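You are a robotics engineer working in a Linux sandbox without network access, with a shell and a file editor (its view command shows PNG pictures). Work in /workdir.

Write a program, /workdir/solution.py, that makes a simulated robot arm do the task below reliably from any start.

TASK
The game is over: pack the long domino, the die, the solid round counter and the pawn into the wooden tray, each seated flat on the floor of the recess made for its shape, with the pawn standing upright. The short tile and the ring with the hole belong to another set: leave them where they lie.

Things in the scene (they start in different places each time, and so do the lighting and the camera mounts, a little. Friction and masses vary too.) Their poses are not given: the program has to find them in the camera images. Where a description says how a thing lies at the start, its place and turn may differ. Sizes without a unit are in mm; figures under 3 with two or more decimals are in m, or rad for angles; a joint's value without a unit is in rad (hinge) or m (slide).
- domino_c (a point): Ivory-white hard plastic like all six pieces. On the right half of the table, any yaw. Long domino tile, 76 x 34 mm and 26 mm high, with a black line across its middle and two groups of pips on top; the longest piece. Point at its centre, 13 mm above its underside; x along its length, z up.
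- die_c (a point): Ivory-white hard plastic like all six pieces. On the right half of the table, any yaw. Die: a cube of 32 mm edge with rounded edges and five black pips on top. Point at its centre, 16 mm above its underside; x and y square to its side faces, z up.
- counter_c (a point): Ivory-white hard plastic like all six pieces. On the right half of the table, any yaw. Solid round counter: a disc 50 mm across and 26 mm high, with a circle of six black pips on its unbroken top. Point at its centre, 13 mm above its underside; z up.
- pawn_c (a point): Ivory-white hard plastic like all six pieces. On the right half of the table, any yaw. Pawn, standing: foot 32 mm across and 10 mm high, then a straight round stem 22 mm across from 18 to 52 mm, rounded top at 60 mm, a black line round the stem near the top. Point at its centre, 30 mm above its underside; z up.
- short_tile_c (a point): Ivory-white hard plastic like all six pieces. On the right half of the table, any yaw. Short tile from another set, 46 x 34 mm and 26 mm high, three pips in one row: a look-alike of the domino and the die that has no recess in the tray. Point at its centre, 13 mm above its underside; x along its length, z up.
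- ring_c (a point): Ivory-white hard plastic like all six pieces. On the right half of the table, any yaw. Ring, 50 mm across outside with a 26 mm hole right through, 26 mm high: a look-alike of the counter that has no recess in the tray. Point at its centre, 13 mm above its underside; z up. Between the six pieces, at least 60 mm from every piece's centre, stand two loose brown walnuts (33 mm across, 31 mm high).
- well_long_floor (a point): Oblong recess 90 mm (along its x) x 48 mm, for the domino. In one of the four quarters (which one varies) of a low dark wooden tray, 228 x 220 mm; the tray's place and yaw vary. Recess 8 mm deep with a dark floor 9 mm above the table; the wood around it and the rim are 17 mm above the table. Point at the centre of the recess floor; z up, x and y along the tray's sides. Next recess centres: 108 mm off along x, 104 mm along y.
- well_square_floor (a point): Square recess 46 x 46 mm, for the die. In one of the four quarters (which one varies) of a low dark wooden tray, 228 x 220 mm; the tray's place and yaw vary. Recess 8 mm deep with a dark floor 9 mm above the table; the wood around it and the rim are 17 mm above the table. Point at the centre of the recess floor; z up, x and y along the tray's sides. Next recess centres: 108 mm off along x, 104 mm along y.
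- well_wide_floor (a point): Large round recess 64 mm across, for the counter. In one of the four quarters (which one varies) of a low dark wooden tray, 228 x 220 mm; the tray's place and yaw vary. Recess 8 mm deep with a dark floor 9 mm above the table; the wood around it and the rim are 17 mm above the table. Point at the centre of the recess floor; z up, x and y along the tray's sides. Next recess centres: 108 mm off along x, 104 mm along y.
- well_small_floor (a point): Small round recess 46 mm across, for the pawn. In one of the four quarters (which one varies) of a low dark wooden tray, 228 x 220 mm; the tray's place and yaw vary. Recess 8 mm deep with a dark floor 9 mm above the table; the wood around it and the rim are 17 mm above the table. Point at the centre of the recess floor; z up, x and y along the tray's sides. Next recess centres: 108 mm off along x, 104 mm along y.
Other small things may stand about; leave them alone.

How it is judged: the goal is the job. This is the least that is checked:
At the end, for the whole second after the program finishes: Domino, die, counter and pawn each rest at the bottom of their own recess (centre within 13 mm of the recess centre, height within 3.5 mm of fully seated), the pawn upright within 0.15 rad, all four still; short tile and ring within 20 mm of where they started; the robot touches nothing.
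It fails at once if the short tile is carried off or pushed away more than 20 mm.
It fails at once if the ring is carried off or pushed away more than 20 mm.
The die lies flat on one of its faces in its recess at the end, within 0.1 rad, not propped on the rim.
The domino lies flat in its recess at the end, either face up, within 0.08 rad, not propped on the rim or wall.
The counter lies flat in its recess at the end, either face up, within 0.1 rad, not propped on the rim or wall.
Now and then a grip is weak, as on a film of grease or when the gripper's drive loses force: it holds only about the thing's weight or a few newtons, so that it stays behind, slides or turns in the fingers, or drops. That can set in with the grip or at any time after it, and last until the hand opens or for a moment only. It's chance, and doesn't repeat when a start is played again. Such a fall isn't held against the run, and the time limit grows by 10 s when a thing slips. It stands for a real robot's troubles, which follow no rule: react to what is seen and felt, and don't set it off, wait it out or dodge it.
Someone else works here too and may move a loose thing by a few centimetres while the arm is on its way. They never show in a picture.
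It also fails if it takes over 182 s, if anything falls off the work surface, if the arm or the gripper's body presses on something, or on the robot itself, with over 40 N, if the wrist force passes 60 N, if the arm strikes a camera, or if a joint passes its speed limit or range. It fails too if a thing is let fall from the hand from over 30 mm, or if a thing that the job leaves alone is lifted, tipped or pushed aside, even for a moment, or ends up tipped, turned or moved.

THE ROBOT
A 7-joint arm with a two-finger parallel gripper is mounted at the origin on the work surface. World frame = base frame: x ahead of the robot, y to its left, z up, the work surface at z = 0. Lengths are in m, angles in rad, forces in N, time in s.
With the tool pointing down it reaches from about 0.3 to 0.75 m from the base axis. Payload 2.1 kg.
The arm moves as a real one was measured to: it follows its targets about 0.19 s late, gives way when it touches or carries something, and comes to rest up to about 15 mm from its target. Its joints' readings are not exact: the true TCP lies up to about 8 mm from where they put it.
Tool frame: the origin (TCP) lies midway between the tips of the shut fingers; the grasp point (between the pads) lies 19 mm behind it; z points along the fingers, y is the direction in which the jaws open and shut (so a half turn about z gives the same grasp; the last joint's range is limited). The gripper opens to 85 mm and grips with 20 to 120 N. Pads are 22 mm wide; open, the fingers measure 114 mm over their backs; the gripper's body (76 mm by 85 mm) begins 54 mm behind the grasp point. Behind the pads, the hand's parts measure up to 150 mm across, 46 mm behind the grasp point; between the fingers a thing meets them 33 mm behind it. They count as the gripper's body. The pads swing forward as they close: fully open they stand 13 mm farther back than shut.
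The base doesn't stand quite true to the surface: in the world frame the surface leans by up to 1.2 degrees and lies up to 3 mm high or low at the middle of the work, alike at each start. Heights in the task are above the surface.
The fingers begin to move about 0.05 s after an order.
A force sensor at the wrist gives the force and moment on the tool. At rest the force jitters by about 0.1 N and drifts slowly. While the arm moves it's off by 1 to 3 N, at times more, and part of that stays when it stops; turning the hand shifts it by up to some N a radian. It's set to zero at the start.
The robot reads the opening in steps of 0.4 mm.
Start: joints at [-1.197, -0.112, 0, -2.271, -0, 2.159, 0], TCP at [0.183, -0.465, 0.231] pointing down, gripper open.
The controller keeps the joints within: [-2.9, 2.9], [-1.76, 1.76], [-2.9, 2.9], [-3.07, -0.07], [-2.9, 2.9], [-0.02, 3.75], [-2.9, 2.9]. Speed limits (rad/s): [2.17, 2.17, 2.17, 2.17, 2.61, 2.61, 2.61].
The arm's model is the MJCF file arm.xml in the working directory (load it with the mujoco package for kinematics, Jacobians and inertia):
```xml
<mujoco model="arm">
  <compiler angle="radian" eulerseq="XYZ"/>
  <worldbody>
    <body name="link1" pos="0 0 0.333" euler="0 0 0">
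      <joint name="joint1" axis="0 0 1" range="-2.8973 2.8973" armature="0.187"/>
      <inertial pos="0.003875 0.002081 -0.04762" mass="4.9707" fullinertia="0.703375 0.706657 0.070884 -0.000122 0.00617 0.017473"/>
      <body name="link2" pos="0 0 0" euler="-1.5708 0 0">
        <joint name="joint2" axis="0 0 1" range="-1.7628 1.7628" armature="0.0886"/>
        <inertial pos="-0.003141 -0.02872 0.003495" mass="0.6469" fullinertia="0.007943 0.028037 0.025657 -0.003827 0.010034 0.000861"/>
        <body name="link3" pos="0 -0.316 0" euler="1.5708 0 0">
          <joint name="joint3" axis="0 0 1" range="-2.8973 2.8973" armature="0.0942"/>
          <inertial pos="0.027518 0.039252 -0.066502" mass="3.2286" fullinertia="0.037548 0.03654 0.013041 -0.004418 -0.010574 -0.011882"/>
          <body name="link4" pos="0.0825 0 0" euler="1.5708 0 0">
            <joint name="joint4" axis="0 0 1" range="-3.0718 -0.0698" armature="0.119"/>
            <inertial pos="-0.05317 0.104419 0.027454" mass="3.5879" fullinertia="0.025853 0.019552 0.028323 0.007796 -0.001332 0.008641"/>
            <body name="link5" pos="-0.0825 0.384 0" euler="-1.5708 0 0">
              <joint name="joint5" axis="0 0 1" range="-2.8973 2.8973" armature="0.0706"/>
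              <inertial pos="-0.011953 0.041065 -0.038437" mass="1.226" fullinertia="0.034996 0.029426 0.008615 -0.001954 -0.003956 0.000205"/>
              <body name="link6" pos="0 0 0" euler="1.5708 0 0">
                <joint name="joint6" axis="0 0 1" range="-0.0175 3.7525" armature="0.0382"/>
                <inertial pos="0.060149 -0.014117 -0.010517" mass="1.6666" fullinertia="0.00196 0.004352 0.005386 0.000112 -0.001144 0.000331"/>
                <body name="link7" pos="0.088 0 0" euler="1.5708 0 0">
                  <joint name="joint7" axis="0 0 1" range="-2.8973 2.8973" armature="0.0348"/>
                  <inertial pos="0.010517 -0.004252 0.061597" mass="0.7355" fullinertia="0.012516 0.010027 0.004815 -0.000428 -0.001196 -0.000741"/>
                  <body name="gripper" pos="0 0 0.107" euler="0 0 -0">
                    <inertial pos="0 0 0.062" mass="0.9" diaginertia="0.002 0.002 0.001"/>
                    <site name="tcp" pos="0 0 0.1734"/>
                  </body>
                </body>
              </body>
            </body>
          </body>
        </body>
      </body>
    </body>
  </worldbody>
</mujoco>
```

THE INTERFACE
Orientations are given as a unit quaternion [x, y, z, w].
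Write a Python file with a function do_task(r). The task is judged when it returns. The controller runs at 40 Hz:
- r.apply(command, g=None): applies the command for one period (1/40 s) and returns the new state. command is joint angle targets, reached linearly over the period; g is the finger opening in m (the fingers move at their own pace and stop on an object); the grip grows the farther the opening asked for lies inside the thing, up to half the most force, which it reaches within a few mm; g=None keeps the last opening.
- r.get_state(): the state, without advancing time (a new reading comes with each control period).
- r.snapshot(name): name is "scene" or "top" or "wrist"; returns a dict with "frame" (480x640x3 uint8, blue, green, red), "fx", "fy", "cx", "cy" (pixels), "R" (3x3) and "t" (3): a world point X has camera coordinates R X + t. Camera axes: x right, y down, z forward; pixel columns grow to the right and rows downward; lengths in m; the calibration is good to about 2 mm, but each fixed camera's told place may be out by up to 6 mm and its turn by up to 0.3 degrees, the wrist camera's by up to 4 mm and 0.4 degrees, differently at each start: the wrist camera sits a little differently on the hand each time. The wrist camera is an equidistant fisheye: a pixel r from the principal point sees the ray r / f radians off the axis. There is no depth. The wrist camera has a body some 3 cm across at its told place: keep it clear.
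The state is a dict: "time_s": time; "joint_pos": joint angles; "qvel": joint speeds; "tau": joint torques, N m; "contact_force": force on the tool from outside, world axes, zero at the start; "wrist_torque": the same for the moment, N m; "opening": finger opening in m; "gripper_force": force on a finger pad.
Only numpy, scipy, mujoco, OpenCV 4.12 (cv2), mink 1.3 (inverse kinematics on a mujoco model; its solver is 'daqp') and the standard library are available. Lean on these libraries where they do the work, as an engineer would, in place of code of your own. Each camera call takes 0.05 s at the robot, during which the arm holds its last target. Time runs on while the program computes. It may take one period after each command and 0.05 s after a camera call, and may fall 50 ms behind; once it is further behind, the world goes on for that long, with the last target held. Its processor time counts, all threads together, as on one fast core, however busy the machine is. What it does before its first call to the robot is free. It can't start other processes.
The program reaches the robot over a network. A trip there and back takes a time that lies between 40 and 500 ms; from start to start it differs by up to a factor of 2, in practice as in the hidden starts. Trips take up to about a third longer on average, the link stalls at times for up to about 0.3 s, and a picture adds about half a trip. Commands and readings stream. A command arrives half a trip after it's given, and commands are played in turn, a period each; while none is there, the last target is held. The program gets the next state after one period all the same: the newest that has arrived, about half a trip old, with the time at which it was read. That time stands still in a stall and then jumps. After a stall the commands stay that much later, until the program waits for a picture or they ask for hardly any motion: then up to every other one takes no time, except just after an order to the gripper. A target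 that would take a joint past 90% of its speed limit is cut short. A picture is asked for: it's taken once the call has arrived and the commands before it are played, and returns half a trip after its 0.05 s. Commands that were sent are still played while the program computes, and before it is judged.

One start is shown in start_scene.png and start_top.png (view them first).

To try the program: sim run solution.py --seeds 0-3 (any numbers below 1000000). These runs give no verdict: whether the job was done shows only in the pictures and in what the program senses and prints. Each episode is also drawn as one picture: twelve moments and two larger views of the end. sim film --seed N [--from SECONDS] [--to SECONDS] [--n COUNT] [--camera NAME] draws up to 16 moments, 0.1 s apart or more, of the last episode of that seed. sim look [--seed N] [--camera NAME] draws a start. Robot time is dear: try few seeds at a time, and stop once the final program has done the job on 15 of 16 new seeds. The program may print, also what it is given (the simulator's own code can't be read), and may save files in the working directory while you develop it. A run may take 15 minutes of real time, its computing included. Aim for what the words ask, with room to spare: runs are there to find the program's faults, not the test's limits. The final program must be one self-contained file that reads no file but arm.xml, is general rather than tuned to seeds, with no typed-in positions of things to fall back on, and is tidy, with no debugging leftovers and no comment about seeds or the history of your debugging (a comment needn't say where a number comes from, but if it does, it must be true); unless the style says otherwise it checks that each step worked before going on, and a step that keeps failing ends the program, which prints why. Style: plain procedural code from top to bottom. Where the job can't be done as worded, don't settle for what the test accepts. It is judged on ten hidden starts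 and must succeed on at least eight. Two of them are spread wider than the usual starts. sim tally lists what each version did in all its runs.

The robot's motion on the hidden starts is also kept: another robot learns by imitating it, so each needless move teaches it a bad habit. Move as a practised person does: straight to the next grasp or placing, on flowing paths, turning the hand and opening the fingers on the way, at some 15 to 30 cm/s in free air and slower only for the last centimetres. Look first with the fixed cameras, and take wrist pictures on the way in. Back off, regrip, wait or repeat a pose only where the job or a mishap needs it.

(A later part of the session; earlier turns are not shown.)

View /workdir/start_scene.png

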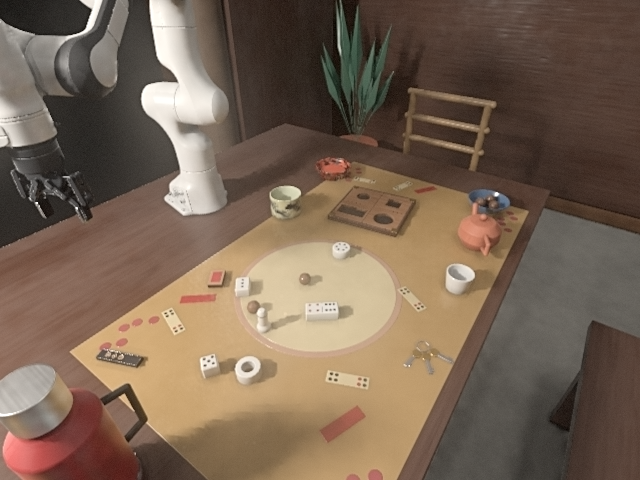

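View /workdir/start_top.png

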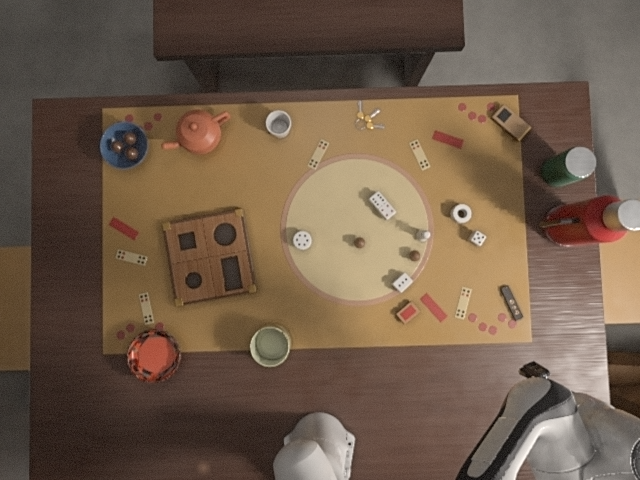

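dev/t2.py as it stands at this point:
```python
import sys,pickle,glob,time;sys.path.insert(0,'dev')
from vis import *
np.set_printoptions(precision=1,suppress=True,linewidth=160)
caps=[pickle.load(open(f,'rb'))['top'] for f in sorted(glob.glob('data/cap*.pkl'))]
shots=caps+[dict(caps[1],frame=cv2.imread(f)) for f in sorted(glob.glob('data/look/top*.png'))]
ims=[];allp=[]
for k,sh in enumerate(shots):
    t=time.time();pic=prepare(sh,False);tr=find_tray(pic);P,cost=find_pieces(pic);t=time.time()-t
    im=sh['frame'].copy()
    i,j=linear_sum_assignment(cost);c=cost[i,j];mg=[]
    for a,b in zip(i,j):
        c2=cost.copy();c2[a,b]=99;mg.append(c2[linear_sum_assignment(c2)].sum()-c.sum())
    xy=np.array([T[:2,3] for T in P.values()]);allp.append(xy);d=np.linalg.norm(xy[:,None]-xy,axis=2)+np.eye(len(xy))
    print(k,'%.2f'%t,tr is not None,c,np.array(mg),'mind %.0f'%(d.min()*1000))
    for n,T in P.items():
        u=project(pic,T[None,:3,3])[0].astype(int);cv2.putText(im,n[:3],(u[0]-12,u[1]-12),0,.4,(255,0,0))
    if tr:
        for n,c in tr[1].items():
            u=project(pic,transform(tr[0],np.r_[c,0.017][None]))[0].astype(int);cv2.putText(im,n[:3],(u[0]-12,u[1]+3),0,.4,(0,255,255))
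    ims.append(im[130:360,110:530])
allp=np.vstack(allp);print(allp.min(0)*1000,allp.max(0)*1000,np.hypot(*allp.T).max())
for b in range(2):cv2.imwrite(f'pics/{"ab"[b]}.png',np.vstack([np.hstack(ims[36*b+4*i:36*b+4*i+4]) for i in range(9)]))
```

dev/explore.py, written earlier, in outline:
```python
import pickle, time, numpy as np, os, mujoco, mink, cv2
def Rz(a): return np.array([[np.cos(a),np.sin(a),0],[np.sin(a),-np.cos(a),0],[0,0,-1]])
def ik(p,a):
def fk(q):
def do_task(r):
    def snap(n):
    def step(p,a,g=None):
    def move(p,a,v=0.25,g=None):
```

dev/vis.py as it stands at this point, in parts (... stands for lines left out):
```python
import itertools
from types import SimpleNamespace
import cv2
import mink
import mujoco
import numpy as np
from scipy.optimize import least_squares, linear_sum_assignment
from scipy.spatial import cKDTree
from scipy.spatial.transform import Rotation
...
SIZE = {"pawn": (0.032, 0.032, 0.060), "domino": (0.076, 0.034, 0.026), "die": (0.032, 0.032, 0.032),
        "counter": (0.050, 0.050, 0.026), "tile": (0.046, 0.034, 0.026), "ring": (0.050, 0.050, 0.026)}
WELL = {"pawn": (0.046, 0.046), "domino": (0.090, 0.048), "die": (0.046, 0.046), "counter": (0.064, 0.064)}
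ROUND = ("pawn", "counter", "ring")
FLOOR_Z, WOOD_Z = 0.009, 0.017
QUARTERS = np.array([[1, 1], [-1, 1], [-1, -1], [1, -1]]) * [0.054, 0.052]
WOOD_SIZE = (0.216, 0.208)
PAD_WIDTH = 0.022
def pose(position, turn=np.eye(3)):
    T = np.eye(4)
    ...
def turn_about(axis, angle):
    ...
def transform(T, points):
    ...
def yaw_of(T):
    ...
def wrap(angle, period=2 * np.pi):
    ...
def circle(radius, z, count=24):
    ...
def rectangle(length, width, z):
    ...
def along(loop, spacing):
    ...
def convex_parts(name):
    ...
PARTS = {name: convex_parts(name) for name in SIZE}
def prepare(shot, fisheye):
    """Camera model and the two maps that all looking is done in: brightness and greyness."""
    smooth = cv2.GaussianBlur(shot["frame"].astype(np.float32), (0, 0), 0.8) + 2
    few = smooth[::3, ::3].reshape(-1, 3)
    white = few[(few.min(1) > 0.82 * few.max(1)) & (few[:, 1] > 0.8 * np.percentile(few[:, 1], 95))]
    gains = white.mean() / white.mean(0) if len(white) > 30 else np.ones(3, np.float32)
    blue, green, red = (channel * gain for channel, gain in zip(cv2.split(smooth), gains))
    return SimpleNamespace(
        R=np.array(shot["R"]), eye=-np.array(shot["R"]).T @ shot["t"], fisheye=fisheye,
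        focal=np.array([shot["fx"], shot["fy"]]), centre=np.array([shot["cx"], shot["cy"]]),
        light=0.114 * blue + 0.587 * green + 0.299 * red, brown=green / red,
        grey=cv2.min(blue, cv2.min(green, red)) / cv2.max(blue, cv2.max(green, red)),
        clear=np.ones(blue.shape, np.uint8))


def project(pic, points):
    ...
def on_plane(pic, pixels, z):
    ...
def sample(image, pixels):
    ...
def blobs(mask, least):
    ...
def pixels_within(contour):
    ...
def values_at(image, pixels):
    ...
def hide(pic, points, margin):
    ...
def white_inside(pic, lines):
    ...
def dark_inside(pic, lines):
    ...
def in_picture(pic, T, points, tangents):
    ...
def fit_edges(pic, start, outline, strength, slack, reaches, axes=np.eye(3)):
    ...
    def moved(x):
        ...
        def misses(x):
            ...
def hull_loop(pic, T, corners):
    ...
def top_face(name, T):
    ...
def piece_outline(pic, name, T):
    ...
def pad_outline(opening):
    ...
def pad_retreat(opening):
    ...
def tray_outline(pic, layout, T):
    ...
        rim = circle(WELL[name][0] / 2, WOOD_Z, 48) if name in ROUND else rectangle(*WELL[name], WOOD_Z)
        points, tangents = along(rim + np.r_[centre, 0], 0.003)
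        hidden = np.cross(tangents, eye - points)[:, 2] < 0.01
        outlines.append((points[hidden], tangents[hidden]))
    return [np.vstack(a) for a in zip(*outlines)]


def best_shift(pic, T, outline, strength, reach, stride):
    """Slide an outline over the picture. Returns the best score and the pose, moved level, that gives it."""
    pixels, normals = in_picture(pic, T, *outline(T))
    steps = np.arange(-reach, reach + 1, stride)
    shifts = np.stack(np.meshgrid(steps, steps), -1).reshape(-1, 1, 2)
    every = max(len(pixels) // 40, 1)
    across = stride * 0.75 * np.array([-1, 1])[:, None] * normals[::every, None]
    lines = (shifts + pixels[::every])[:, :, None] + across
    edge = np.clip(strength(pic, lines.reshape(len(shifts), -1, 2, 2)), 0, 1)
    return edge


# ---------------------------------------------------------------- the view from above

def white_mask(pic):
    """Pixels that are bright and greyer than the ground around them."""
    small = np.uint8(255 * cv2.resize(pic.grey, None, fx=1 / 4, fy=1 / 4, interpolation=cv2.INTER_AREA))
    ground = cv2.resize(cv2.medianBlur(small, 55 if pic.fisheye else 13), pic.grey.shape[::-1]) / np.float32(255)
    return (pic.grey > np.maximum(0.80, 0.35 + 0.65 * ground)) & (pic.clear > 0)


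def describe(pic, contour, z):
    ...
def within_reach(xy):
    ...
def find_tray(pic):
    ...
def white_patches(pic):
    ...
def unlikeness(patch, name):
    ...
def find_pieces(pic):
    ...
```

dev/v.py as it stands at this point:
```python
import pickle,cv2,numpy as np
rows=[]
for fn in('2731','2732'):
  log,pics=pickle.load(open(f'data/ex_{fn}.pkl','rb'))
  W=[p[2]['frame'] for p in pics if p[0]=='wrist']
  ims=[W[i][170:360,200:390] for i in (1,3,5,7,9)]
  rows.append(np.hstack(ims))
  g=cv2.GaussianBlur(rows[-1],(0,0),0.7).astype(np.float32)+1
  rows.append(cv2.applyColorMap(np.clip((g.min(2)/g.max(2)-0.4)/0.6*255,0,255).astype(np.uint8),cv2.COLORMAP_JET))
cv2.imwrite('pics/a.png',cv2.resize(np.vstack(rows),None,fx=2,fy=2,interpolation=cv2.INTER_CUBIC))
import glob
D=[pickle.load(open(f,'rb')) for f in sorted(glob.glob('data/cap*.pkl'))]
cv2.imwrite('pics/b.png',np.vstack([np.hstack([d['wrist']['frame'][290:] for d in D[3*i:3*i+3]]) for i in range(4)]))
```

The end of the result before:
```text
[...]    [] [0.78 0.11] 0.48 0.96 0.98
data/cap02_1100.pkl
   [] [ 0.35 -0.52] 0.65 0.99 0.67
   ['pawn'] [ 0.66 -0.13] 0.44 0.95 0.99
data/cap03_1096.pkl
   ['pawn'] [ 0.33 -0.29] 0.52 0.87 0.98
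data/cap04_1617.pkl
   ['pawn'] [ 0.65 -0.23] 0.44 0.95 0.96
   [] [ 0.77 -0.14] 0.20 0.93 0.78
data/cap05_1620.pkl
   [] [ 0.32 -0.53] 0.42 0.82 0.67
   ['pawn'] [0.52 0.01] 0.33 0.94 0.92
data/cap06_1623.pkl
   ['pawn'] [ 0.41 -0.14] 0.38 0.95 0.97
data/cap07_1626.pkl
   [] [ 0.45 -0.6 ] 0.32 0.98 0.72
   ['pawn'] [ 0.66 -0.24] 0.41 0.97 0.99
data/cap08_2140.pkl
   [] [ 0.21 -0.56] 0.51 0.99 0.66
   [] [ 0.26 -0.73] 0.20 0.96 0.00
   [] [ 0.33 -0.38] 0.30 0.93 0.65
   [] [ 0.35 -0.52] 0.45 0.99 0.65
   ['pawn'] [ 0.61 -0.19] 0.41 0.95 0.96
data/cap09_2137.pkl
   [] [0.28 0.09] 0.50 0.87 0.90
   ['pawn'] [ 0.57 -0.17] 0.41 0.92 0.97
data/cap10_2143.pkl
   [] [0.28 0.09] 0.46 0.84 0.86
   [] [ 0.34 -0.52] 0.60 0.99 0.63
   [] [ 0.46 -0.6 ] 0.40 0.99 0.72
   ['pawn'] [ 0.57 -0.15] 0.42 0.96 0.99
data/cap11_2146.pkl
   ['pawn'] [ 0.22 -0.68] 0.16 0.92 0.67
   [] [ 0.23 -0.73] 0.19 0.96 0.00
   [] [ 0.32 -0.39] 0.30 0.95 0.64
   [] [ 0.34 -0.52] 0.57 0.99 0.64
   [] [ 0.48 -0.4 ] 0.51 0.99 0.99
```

```bash
cd /workdir; cat > dev/t4.py <<'E'
import sys,pickle,glob,time;sys.path.insert(0,'dev')
from vis import *
ref=pickle.load(open(sorted(glob.glob('data/cap*.pkl'))[1],'rb'))['top'];rows=[]
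for k in (70,52,37,49):
    im=cv2.imread(f'data/look/top_{88+k}.png');pic=prepare(dict(ref,frame=im),False)
    around = cv2.morphologyEx(pic.light, cv2.MORPH_CLOSE, np.ones((33, 33), np.uint8))
    m=np.dstack([white_mask(pic)*255,white_mask(pic)*255,(pic.light<.72*around)*255]).astype(np.uint8)
    rows.append(np.hstack([im[130:370,100:560],m[130:370,100:560]]))
cv2.imwrite('pics/a.png',cv2.resize(np.vstack(rows),None,fx=2,fy=2))
E
python dev/t4.py
```

View /workdir/pics/a.png

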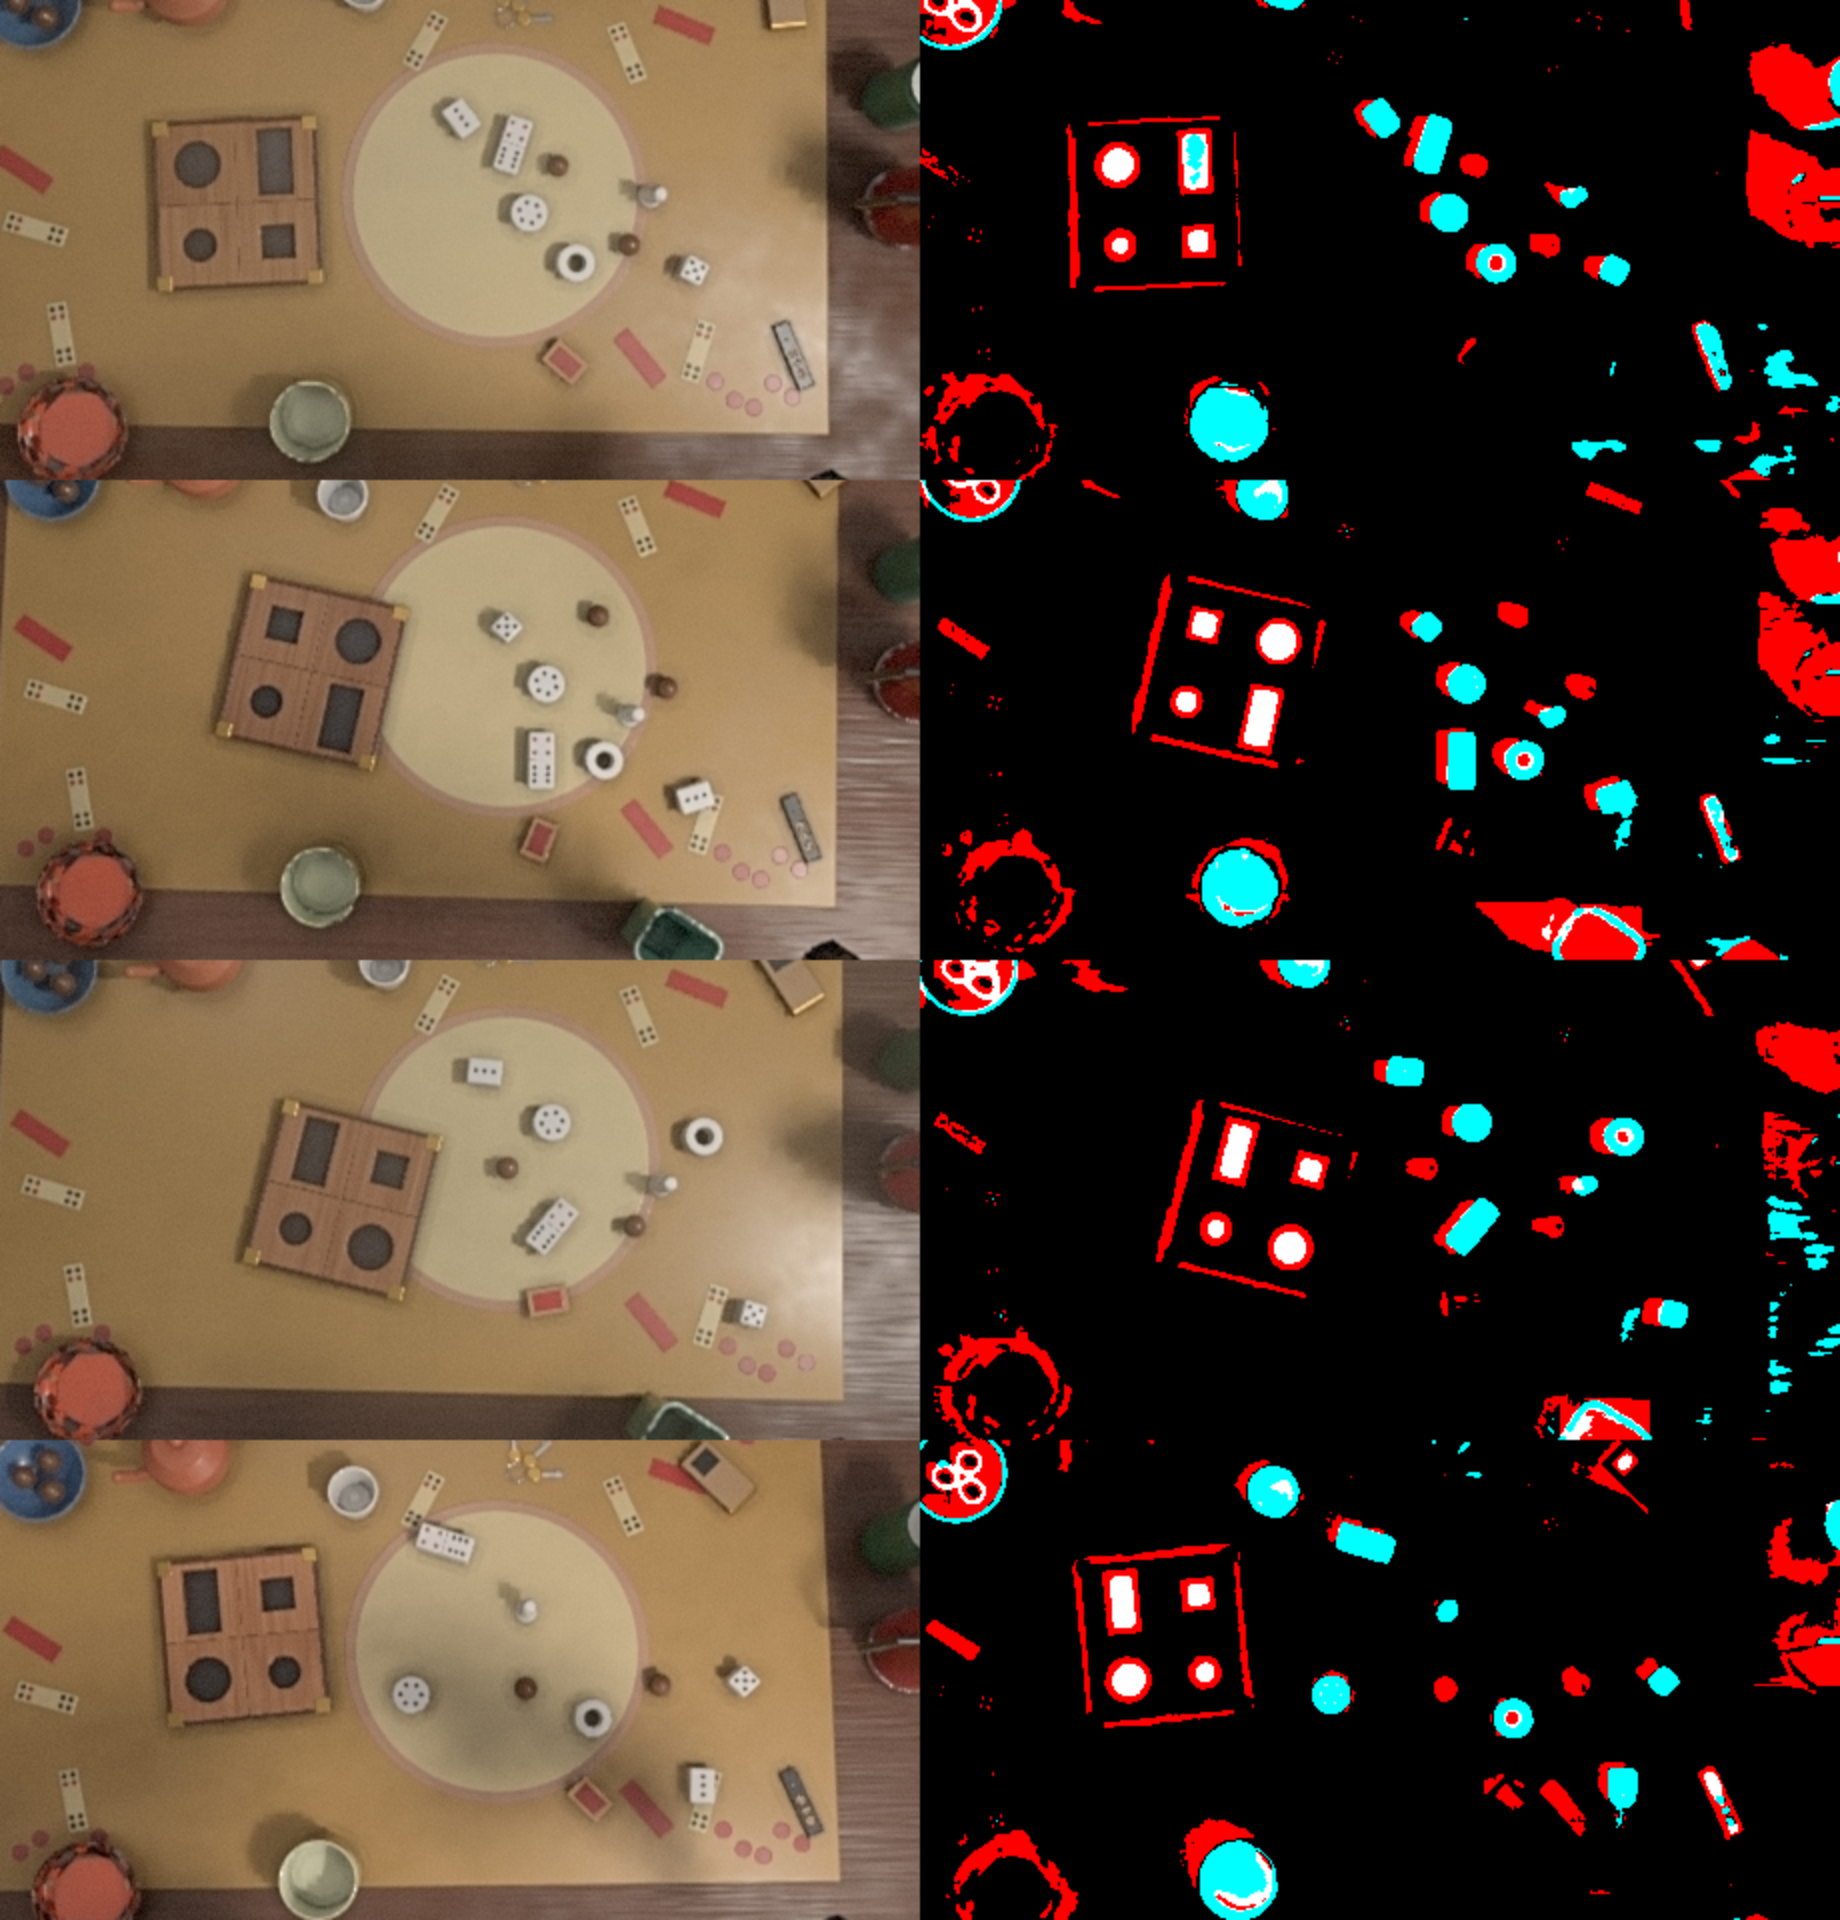

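```bash
cd /workdir; python - <<'E'
s=open('dev/vis.py').read()
s=s.replace("brown=green / red,","red=red, brown=green / red,")
s=s.replace('''    around = cv2.morphologyEx(pic.light, cv2.MORPH_CLOSE, np.ones((33, 33), np.uint8))
    dark = cv2.morphologyEx(np.uint8(pic.light < 0.72 * around), cv2.MORPH_OPEN, np.ones((7, 7), np.uint8))
''','''    around = cv2.morphologyEx(pic.red, cv2.MORPH_CLOSE, np.ones((33, 33), np.uint8))
    dark = (pic.red < 0.72 * around) | ((pic.red < 0.9 * around) & (pic.grey > 0.75))
    dark = cv2.morphologyEx(np.uint8(dark), cv2.MORPH_OPEN, np.ones((7, 7), np.uint8))
''')
s=s.replace('''    return (pic.grey > np.maximum(0.80, 0.35 + 0.65 * ground)) & (pic.clear > 0)
''','''    peak = cv2.dilate(pic.grey * (pic.light > 100), np.ones((11, 11), np.uint8))
    return (pic.grey > np.maximum(np.maximum(0.80, peak - 0.13), 0.35 + 0.65 * ground)) & (pic.clear > 0)
''')
a=s.index('def best_shift');b=s.index('# ---------------------------------------------------------------- the view from above')
s=s[:a]+'''def slide(pic, T, outline, image, reach, stride):
    """Slide an outline over an image, looking for higher values inside it than outside.

    Returns the best score and the pose, moved level, that gives it.
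    """
    pixels, normals = in_picture(pic, T, *outline(T))
    every = max(len(pixels) // 50, 1)
    pixels, normals = pixels[::every], normals[::every] * stride
    steps = np.arange(-reach, reach + 1, stride)
    shifts = np.stack(np.meshgrid(steps, steps), -1).reshape(-1, 1, 2)
    fall = sample(image, shifts + pixels - normals) - sample(image, shifts + pixels + normals)
    scores = np.mean(np.clip(fall, -0.3, 1) * sample(pic.clear, shifts + pixels), axis=1)
    middle = pixels.mean(0)
    before, after = on_plane(pic, [middle, middle + shifts[scores.argmax(), 0]], T[2, 3] + 0.01)
    return scores.max(), pose(T[:3, 3] + after - before, T[:3, :3])


'''+s[b:]
s+='''

# ---------------------------------------------------------------- the view from the wrist

def hide_hand(pic, hand, opening, margin=6):
    """Leave the fingers and the palm out of all looking."""
    def block(x, ys, zs):
        return transform(hand, np.array(list(itertools.product((-x, x), ys, zs))))

    tip = -pad_retreat(opening)
    for side in (1, -1):
        y = opening / 2
        hide(pic, block(0.011, side * np.array([y, y + 0.008]), (tip, tip - 0.038)), margin)
        hide(pic, block(0.011, side * np.array([y + 0.008, y + 0.015]), (tip - 0.016, tip - 0.045)), margin)
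        hide(pic, block(0.018, side * np.array([y + 0.002, y + 0.045]), (tip - 0.040, -0.085)), margin)
    hide(pic, block(0.03, (-0.05, 0.05), (-0.072, -0.09)), margin)


def mount_error(pic, hand, opening):
    """How far the camera sits from its told place, in the tool frame, judged by the finger pads."""
    pads = pad_outline(opening)
    seen, score = fit_edges(pic, hand, lambda T: pads, dark_inside, [0.004] * 3 + [0] * 3, (18, 8, 3), hand[:3, :3])
    return hand[:3, :3].T @ (hand[:3, 3] - seen[:3, 3]), score


def pips_on(pic, name, T):
    """Pixels of the pips on a piece's top face."""
    face = project(pic, transform(T, hull_loop(pic, T, top_face(name, T))))
    inside = pixels_within(face.mean(0) + 0.92 * (face - face.mean(0)))
    light = values_at(pic.light, inside)
    x, y = inside[light < 0.68 * np.percentile(light, 60)].T
    dark = np.zeros_like(pic.clear)
    dark[np.clip(y, 0, dark.shape[0] - 1), np.clip(x, 0, dark.shape[1] - 1)] = 1
    spots = blobs(cv2.morphologyEx(dark, cv2.MORPH_OPEN, np.ones((4, 4), np.uint8)), 15)
    return np.array([pixels_within(spot).mean(0) - 1 for spot in spots]).reshape(-1, 2)


def match_piece(pic, name, start):
    """Fit a piece near a pose, at any yaw. Returns the score and the pose."""
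    def outline(T):
        return piece_outline(pic, name, T)

    upright = abs(start[2, 2]) > 0.9
    period = 0.1 if name in ROUND and upright else np.pi / 2 if name == "die" else 2 * np.pi if name == "pawn" else np.pi
    tries = [slide(pic, pose(start[:3, 3], turn_about("z", a) @ start[:3, :3]), outline, pic.grey / 0.12, 24, 3)
             for a in np.arange(0, period, np.pi / 14)]
    slack = [0.01, 0.01, 0, 0, 0, 0 if period == 0.1 else 0.2]
    T, score = fit_edges(pic, max(tries, key=lambda t: t[0])[1], outline, white_inside, slack, (6, 3))
    return score, T
'''
open('dev/vis.py','w').write(s)
E
python dev/t2.py | awk '$3=="False"'; cat > dev/t5.py <<'E'
import sys,pickle,glob,time;sys.path.insert(0,'dev')
from vis import *
from explore import m,dd
np.set_printoptions(precision=1,suppress=True,linewidth=160)
def hand_of(shot):
    R=np.array([[-0.0009,0.9485,0.3166],[-1,-0.0011,0.0004],[0.0008,-0.3166,0.9485]]);Rh=shot['R'].T@R.T
    return pose(-shot['R'].T@shot['t']-Rh@[-0.0817,-0.0145,-0.1421],Rh)
def draw(im,pic,T,o,c):
    for u in project(pic,transform(T,o[0])): cv2.circle(im,tuple(np.int32(u*2+.5)),1,c,-1)
ims=[]
for fn in('2731','2732'):
  log,pics=pickle.load(open(f'data/ex_{fn}.pkl','rb'))
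  top=prepare(pics[0][2],False);P,_=find_pieces(top);tray,layout=find_tray(top)
  for i,(n,k,sh,s) in enumerate(p for p in pics if p[0]=='wrist'):
    pic=prepare(sh,True);H=hand_of(sh);e,sc=mount_error(pic,H,s['opening'])
    if i==0:e0=e
    pic.eye=pic.eye+H[:3,:3]@e0;hide_hand(pic,H,s['opening'])
    im=cv2.resize(sh['frame'],None,fx=2,fy=2);draw(im,pic,H,pad_outline(s['opening']),(0,255,0));cv2.drawContours(im,[c*2 for c in blobs(pic.clear==0,5)],-1,(255,0,255))
    t=time.time()
    if i<12:
        name=min(P,key=lambda n:np.linalg.norm(P[n][:2,3]-H[:2,3]));score,T=match_piece(pic,name,P[name]);t=time.time()-t
        draw(im,pic,T,piece_outline(pic,name,T),(255,0,0))
        T2,_=fit_edges(pic,T,lambda T:piece_outline(pic,name,T),white_inside,[.01,.01,.01,0,0,.1*(name not in ROUND)],(3,3))
        pp=pips_on(pic,name,T);X=on_plane(pic,pp,SIZE[name][2]) if len(pp) else np.zeros((1,3))
        print(i,e*1000,'%.2f'%sc,round(s['opening'],3),name,'%.2f %.3fs'%(score,t),(T[:3,3]-P[name][:3,3])*1000,'%.3f'%yaw_of(T),(T2[:3,3]-P[name][:3,3])*1000,len(pp),(X.mean(0)-P[name][:3,3])[:2]*1000,'%.2f'%(1000*np.sqrt(((X-X.mean(0))**2).sum(1).mean())))
    else:
        o=lambda T:tray_outline(pic,layout,T)
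        _,T=slide(pic,tray,o,-np.log(pic.light)/.4,40,4)
        T,score=fit_edges(pic,T,o,dark_inside,[.01,.01,.01,.02,.02,.05],(10,5,3));t=time.time()-t;draw(im,pic,T,o(T),(255,0,0))
        print(i,e*1000,'%.2f'%sc,round(s['opening'],3),'tray %.2f %.3fs'%(score,t),(T[:3,3]-tray[:3,3])*1000,(yaw_of(T)-yaw_of(tray))*1000//1,T[:2,2]*1000,H[:3,3]*1000)
    if fn=='2731' and i in(1,3,5,9,12,17):ims.append(im[100:900,200:1100])
cv2.imwrite('pics/a.png',np.vstack([np.hstack(ims[2*i:2*i+2]) for i in range(3)]))
E
python dev/t5.py
```

View /workdir/pics/a.png

```text
0 [-3.1  4.   1.6] 0.67 0.07 counter 0.86 0.007s [ 3.5 -9.3 -0. ] 0.788 [ 1.9 -9.2  4. ] 6 [ 3.6 -8.7] 14.21
1 [-3.1  4.   1.5] 0.67 0.07 counter 0.80 0.008s [ 3.3 -7.7 -0. ] 0.788 [ 1.9 -7.8  3.1] 6 [ 3.5 -7.2] 14.41
2 [-2.9  4.   1.6] 0.94 0.05 pawn 0.94 0.008s [-0.9 -8.1  0. ] 0.794 [-0.6 -9.2 -3.3] 1 [-4.8  0.2] 0.00
3 [-2.8  4.   1.8] 0.84 0.05 pawn 0.89 0.008s [-0.1 -7.6 -0. ] 0.794 [ 0.2 -8.7 -2.6] 1 [-3.8  1.6] 0.00
4 [-2.8  4.   1.6] 0.85 0.05 domino 0.88 0.023s [ 3. -9. -0.] 1.144 [ 2.8 -8.3  1.6] 10 [  1.7 -11.7] 22.73
5 [-2.8  4.   1.6] 0.90 0.05 domino 0.73 0.022s [ 2.7 -8.4 -0. ] 1.144 [ 2.5 -7.   2.3] 10 [  1.4 -11. ] 22.84
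6 [-3.2  3.9  1.4] 0.67 0.07 tile 0.84 0.022s [ 4.9 -8.5 -0. ] 2.804 [ 4.6 -8.8  1.2] 3 [ 5.1 -7.8] 9.96
7 [-3.2  3.9  1.4] 0.66 0.07 tile 0.83 0.023s [ 4.1 -7.2 -0. ] 2.811 [ 3.7 -7.5  1.2] 3 [ 4.3 -6.5] 9.99
8 [-3.1  3.9  1.4] 0.63 0.07 die 0.77 0.015s [ 2.9 -7.1  0. ] 1.695 [ 2.1 -7.1  1.7] 5 [ 3.6 -6.3] 10.22
9 [-3.1  3.9  1.4] 0.66 0.07 die 0.82 0.015s [ 2.2 -5.5  0. ] 1.691 [ 1.6 -5.5  1.1] 5 [ 2.9 -5. ] 10.25
10 [-3.1  4.   1.6] 0.69 0.07 ring 0.90 0.008s [ 5.8 -6.7 -0. ] 2.366 [ 4.7 -6.6  3.3] 1 [ 4.9 -7.2] 0.00
11 [-3.1  4.   1.6] 0.67 0.07 ring 0.93 0.007s [ 5.7 -5.5  0. ] 2.366 [ 4.5 -5.3  2.5] 1 [ 4.4 -5.9] 0.00
12 [0.4 5.2 8. ] 0.72 0.035 tray 1.00 0.014s [ 6.9 -4.9  0.2] 10.0 [-15.3  -5. ] [500.1 287.7 118. ]
13 [6.2 5.5 2. ] 0.48 0.035 tray 1.00 0.016s [ 5.5 -4.9  0.4] 12.0 [-13.9  -1.2] [496.5 285.6  58.7]
14 [5.3 5.5 2.7] 0.45 0.035 tray 0.99 0.017s [ 5.5 -4.8  0.3] 11.0 [-14.5  -0. ] [471.9 190.7 116.3]
15 [0.5 5.2 8. ] 0.45 0.035 tray 0.86 0.018s [ 4.  -4.5  0.7] 12.0 [-12.5   1.9] [464.5 187.6  59.3]
16 [-2.5  4.1  2.5] 0.94 0.035 tray 0.99 0.015s [ 5.9 -1.6  1.5] 13.0 [-9.  20.5] [402.9 322.8 112.1]
17 [-2.2  4.2  3.2] 0.86 0.035 tray 0.97 0.015s [ 5.2 -1.1 -0.2] 13.0 [-16.9  -0.8] [398.9 319.4  59.3]
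18 [1.3 5.2 8.1] 0.64 0.035 tray 1.00 0.016s [ 6.4 -1.8  3.1] 9.0 [-40.6 -17.3] [368.8 232.9 114.6]
19 [0.8 5.2 8.4] 0.49 0.035 tray 0.95 0.016s [ 3.8 -5.1 -6.2] 10.0 [ 18.8 129.5] [360.5 227.4  59.8]
20 [-3.4  1.1  0.5] 0.31 0.0 tray 0.97 0.017s [ 4.4 -3.3  2.2] 11.0 [-22.2  -7.4] [431.8 258.9  42.4]
21 [-4.  -0.2  1.1] 0.29 -0.0 tray 0.84 0.017s [ 3.8 -3.2  2.2] 11.0 [-23.2  -4.7] [426.9 255.9  20.2]
0 [-2.7  0.2  0.7] 0.83 0.07 ring 0.98 0.007s [  6.4 -18.4  -0. ] 0.000 [  4.8 -18.1   4. ] 1 [  2.9 -18. ] 0.00
1 [-2.6  0.2  0.8] 0.83 0.07 ring 0.97 0.008s [  6.1 -17.2  -0. ] 0.000 [  4.6 -17.1   3.6] 1 [  1.6 -16.8] 0.00
2 [-2.4  0.2  1.1] 0.67 0.05 pawn 0.55 0.008s [  7.2 -22.5   0. ] 1.571 [  8.  -26.   -4.8] 0 [-533.3  314.5] 0.00
3 [-2.3  0.3  1.2] 0.67 0.05 pawn 0.16 0.008s [  4.2 -11.4   0. ] 1.571 [ 3.1 -9.8  2.6] 0 [-533.3  314.5] 0.00
4 [-2.2  0.3  1.3] 0.72 0.05 die 0.86 0.014s [  4.3 -15.7   0. ] 0.844 [  4.2 -16.4  -2. ] 5 [  4.6 -15.8] 10.36
5 [-2.3  0.3  1.2] 0.68 0.05 die 0.84 0.014s [  5.  -14.9   0. ] 0.845 [  5.2 -15.9  -1.8] 5 [  5.4 -15.3] 10.55
6 [-2.5  0.2  0.9] 0.83 0.07 counter 0.95 0.006s [  8.6 -14.1  -0. ] 2.369 [  9.  -13.8  -1.7] 6 [  8.9 -13.9] 14.19
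7 [-2.5  0.2  1. ] 0.83 0.07 counter 0.94 0.007s [  8.  -13.2  -0. ] 2.369 [  8.4 -12.8  -1.4] 6 [  8.3 -12.9] 14.22
8 [-2.6  0.2  0.7] 0.75 0.07 tile 0.75 0.023s [  8.9 -12.2  -0. ] 0.925 [  9.1 -12.2  -0.7] 3 [  9.3 -11.9] 9.93
9 [-2.6  0.1  0.9] 0.92 0.07 tile 0.86 0.027s [  8.9 -10.9  -0. ] 0.921 [  8.7 -10.9   0.4] 3 [  9.5 -10.7] 10.02
10 [-2.6  0.1  0.9] 0.83 0.07 domino 0.95 0.022s [ 10.7 -12.7  -0. ] 1.230 [  9.9 -12.5   1.7] 10 [12.6 -8.5] 22.51
11 [-2.6  0.1  0.9] 0.83 0.07 domino 0.83 0.022s [  9.8 -12.2   0. ] 1.228 [  9.1 -11.9   1.4] 10 [11.6 -8. ] 22.51
12 [-1.8  0.3  2. ] 0.81 0.035 tray 1.00 0.016s [11.4 -9.1 -0.6] 8.0 [-7.9  0.1] [557.5 281.4 117.9]
13 [-1.9  0.2  1.8] 0.67 0.035 tray 0.97 0.018s [10.  -8.9 -0.1] 9.0 [-10.5  -0.3] [553.5 279.4  58.7]
14 [-2.2  0.2  1.3] 0.90 0.035 tray 1.00 0.018s [12.1 -8.3  0.3] 9.0 [-10.9   2.1] [528.9 381.2 114.5]
15 [-2.3  0.2  1.1] 0.86 0.035 tray 0.98 0.016s [10.9 -8.2  0.6] 10.0 [-12.    1.7] [524.4 377.9  58.5]
16 [-1.9  0.2  1.8] 0.77 0.035 tray 0.99 0.016s [10.  -5.9  0.9] 10.0 [-3.4  6.3] [457.1 249.4 115.2]
17 [-2.1  0.3  1.9] 0.68 0.035 tray 0.99 0.014s [ 9.  -5.5  1.3] 11.0 [-5.8  4.2] [453.  247.1  58.8]
18 [-2.8  0.2  0.5] 0.84 0.035 tray 1.00 0.016s [11.8 -6.2  2. ] 10.0 [-12.6  -1.7] [428.9 346.1 112.4]
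19 [-1.9  0.1  2.1] 0.72 0.035 tray 1.00 0.014s [10.6 -6.   2. ] 11.0 [-9.1 -0.5] [424.5 342.5  59.1]
20 [-3.5 -2.1  0.2] 0.39 0.0 tray 0.98 0.014s [ 9.9 -7.5  1.3] 10.0 [-11.1  -2. ] [490.5 309.5  43.9]
21 [-3.4 -2.1  0.3] 0.35 -0.0 tray 0.98 0.014s [ 9.3 -7.5  1.2] 11.0 [-10.2  -2.2] [487.8 307.8  19.4]
```

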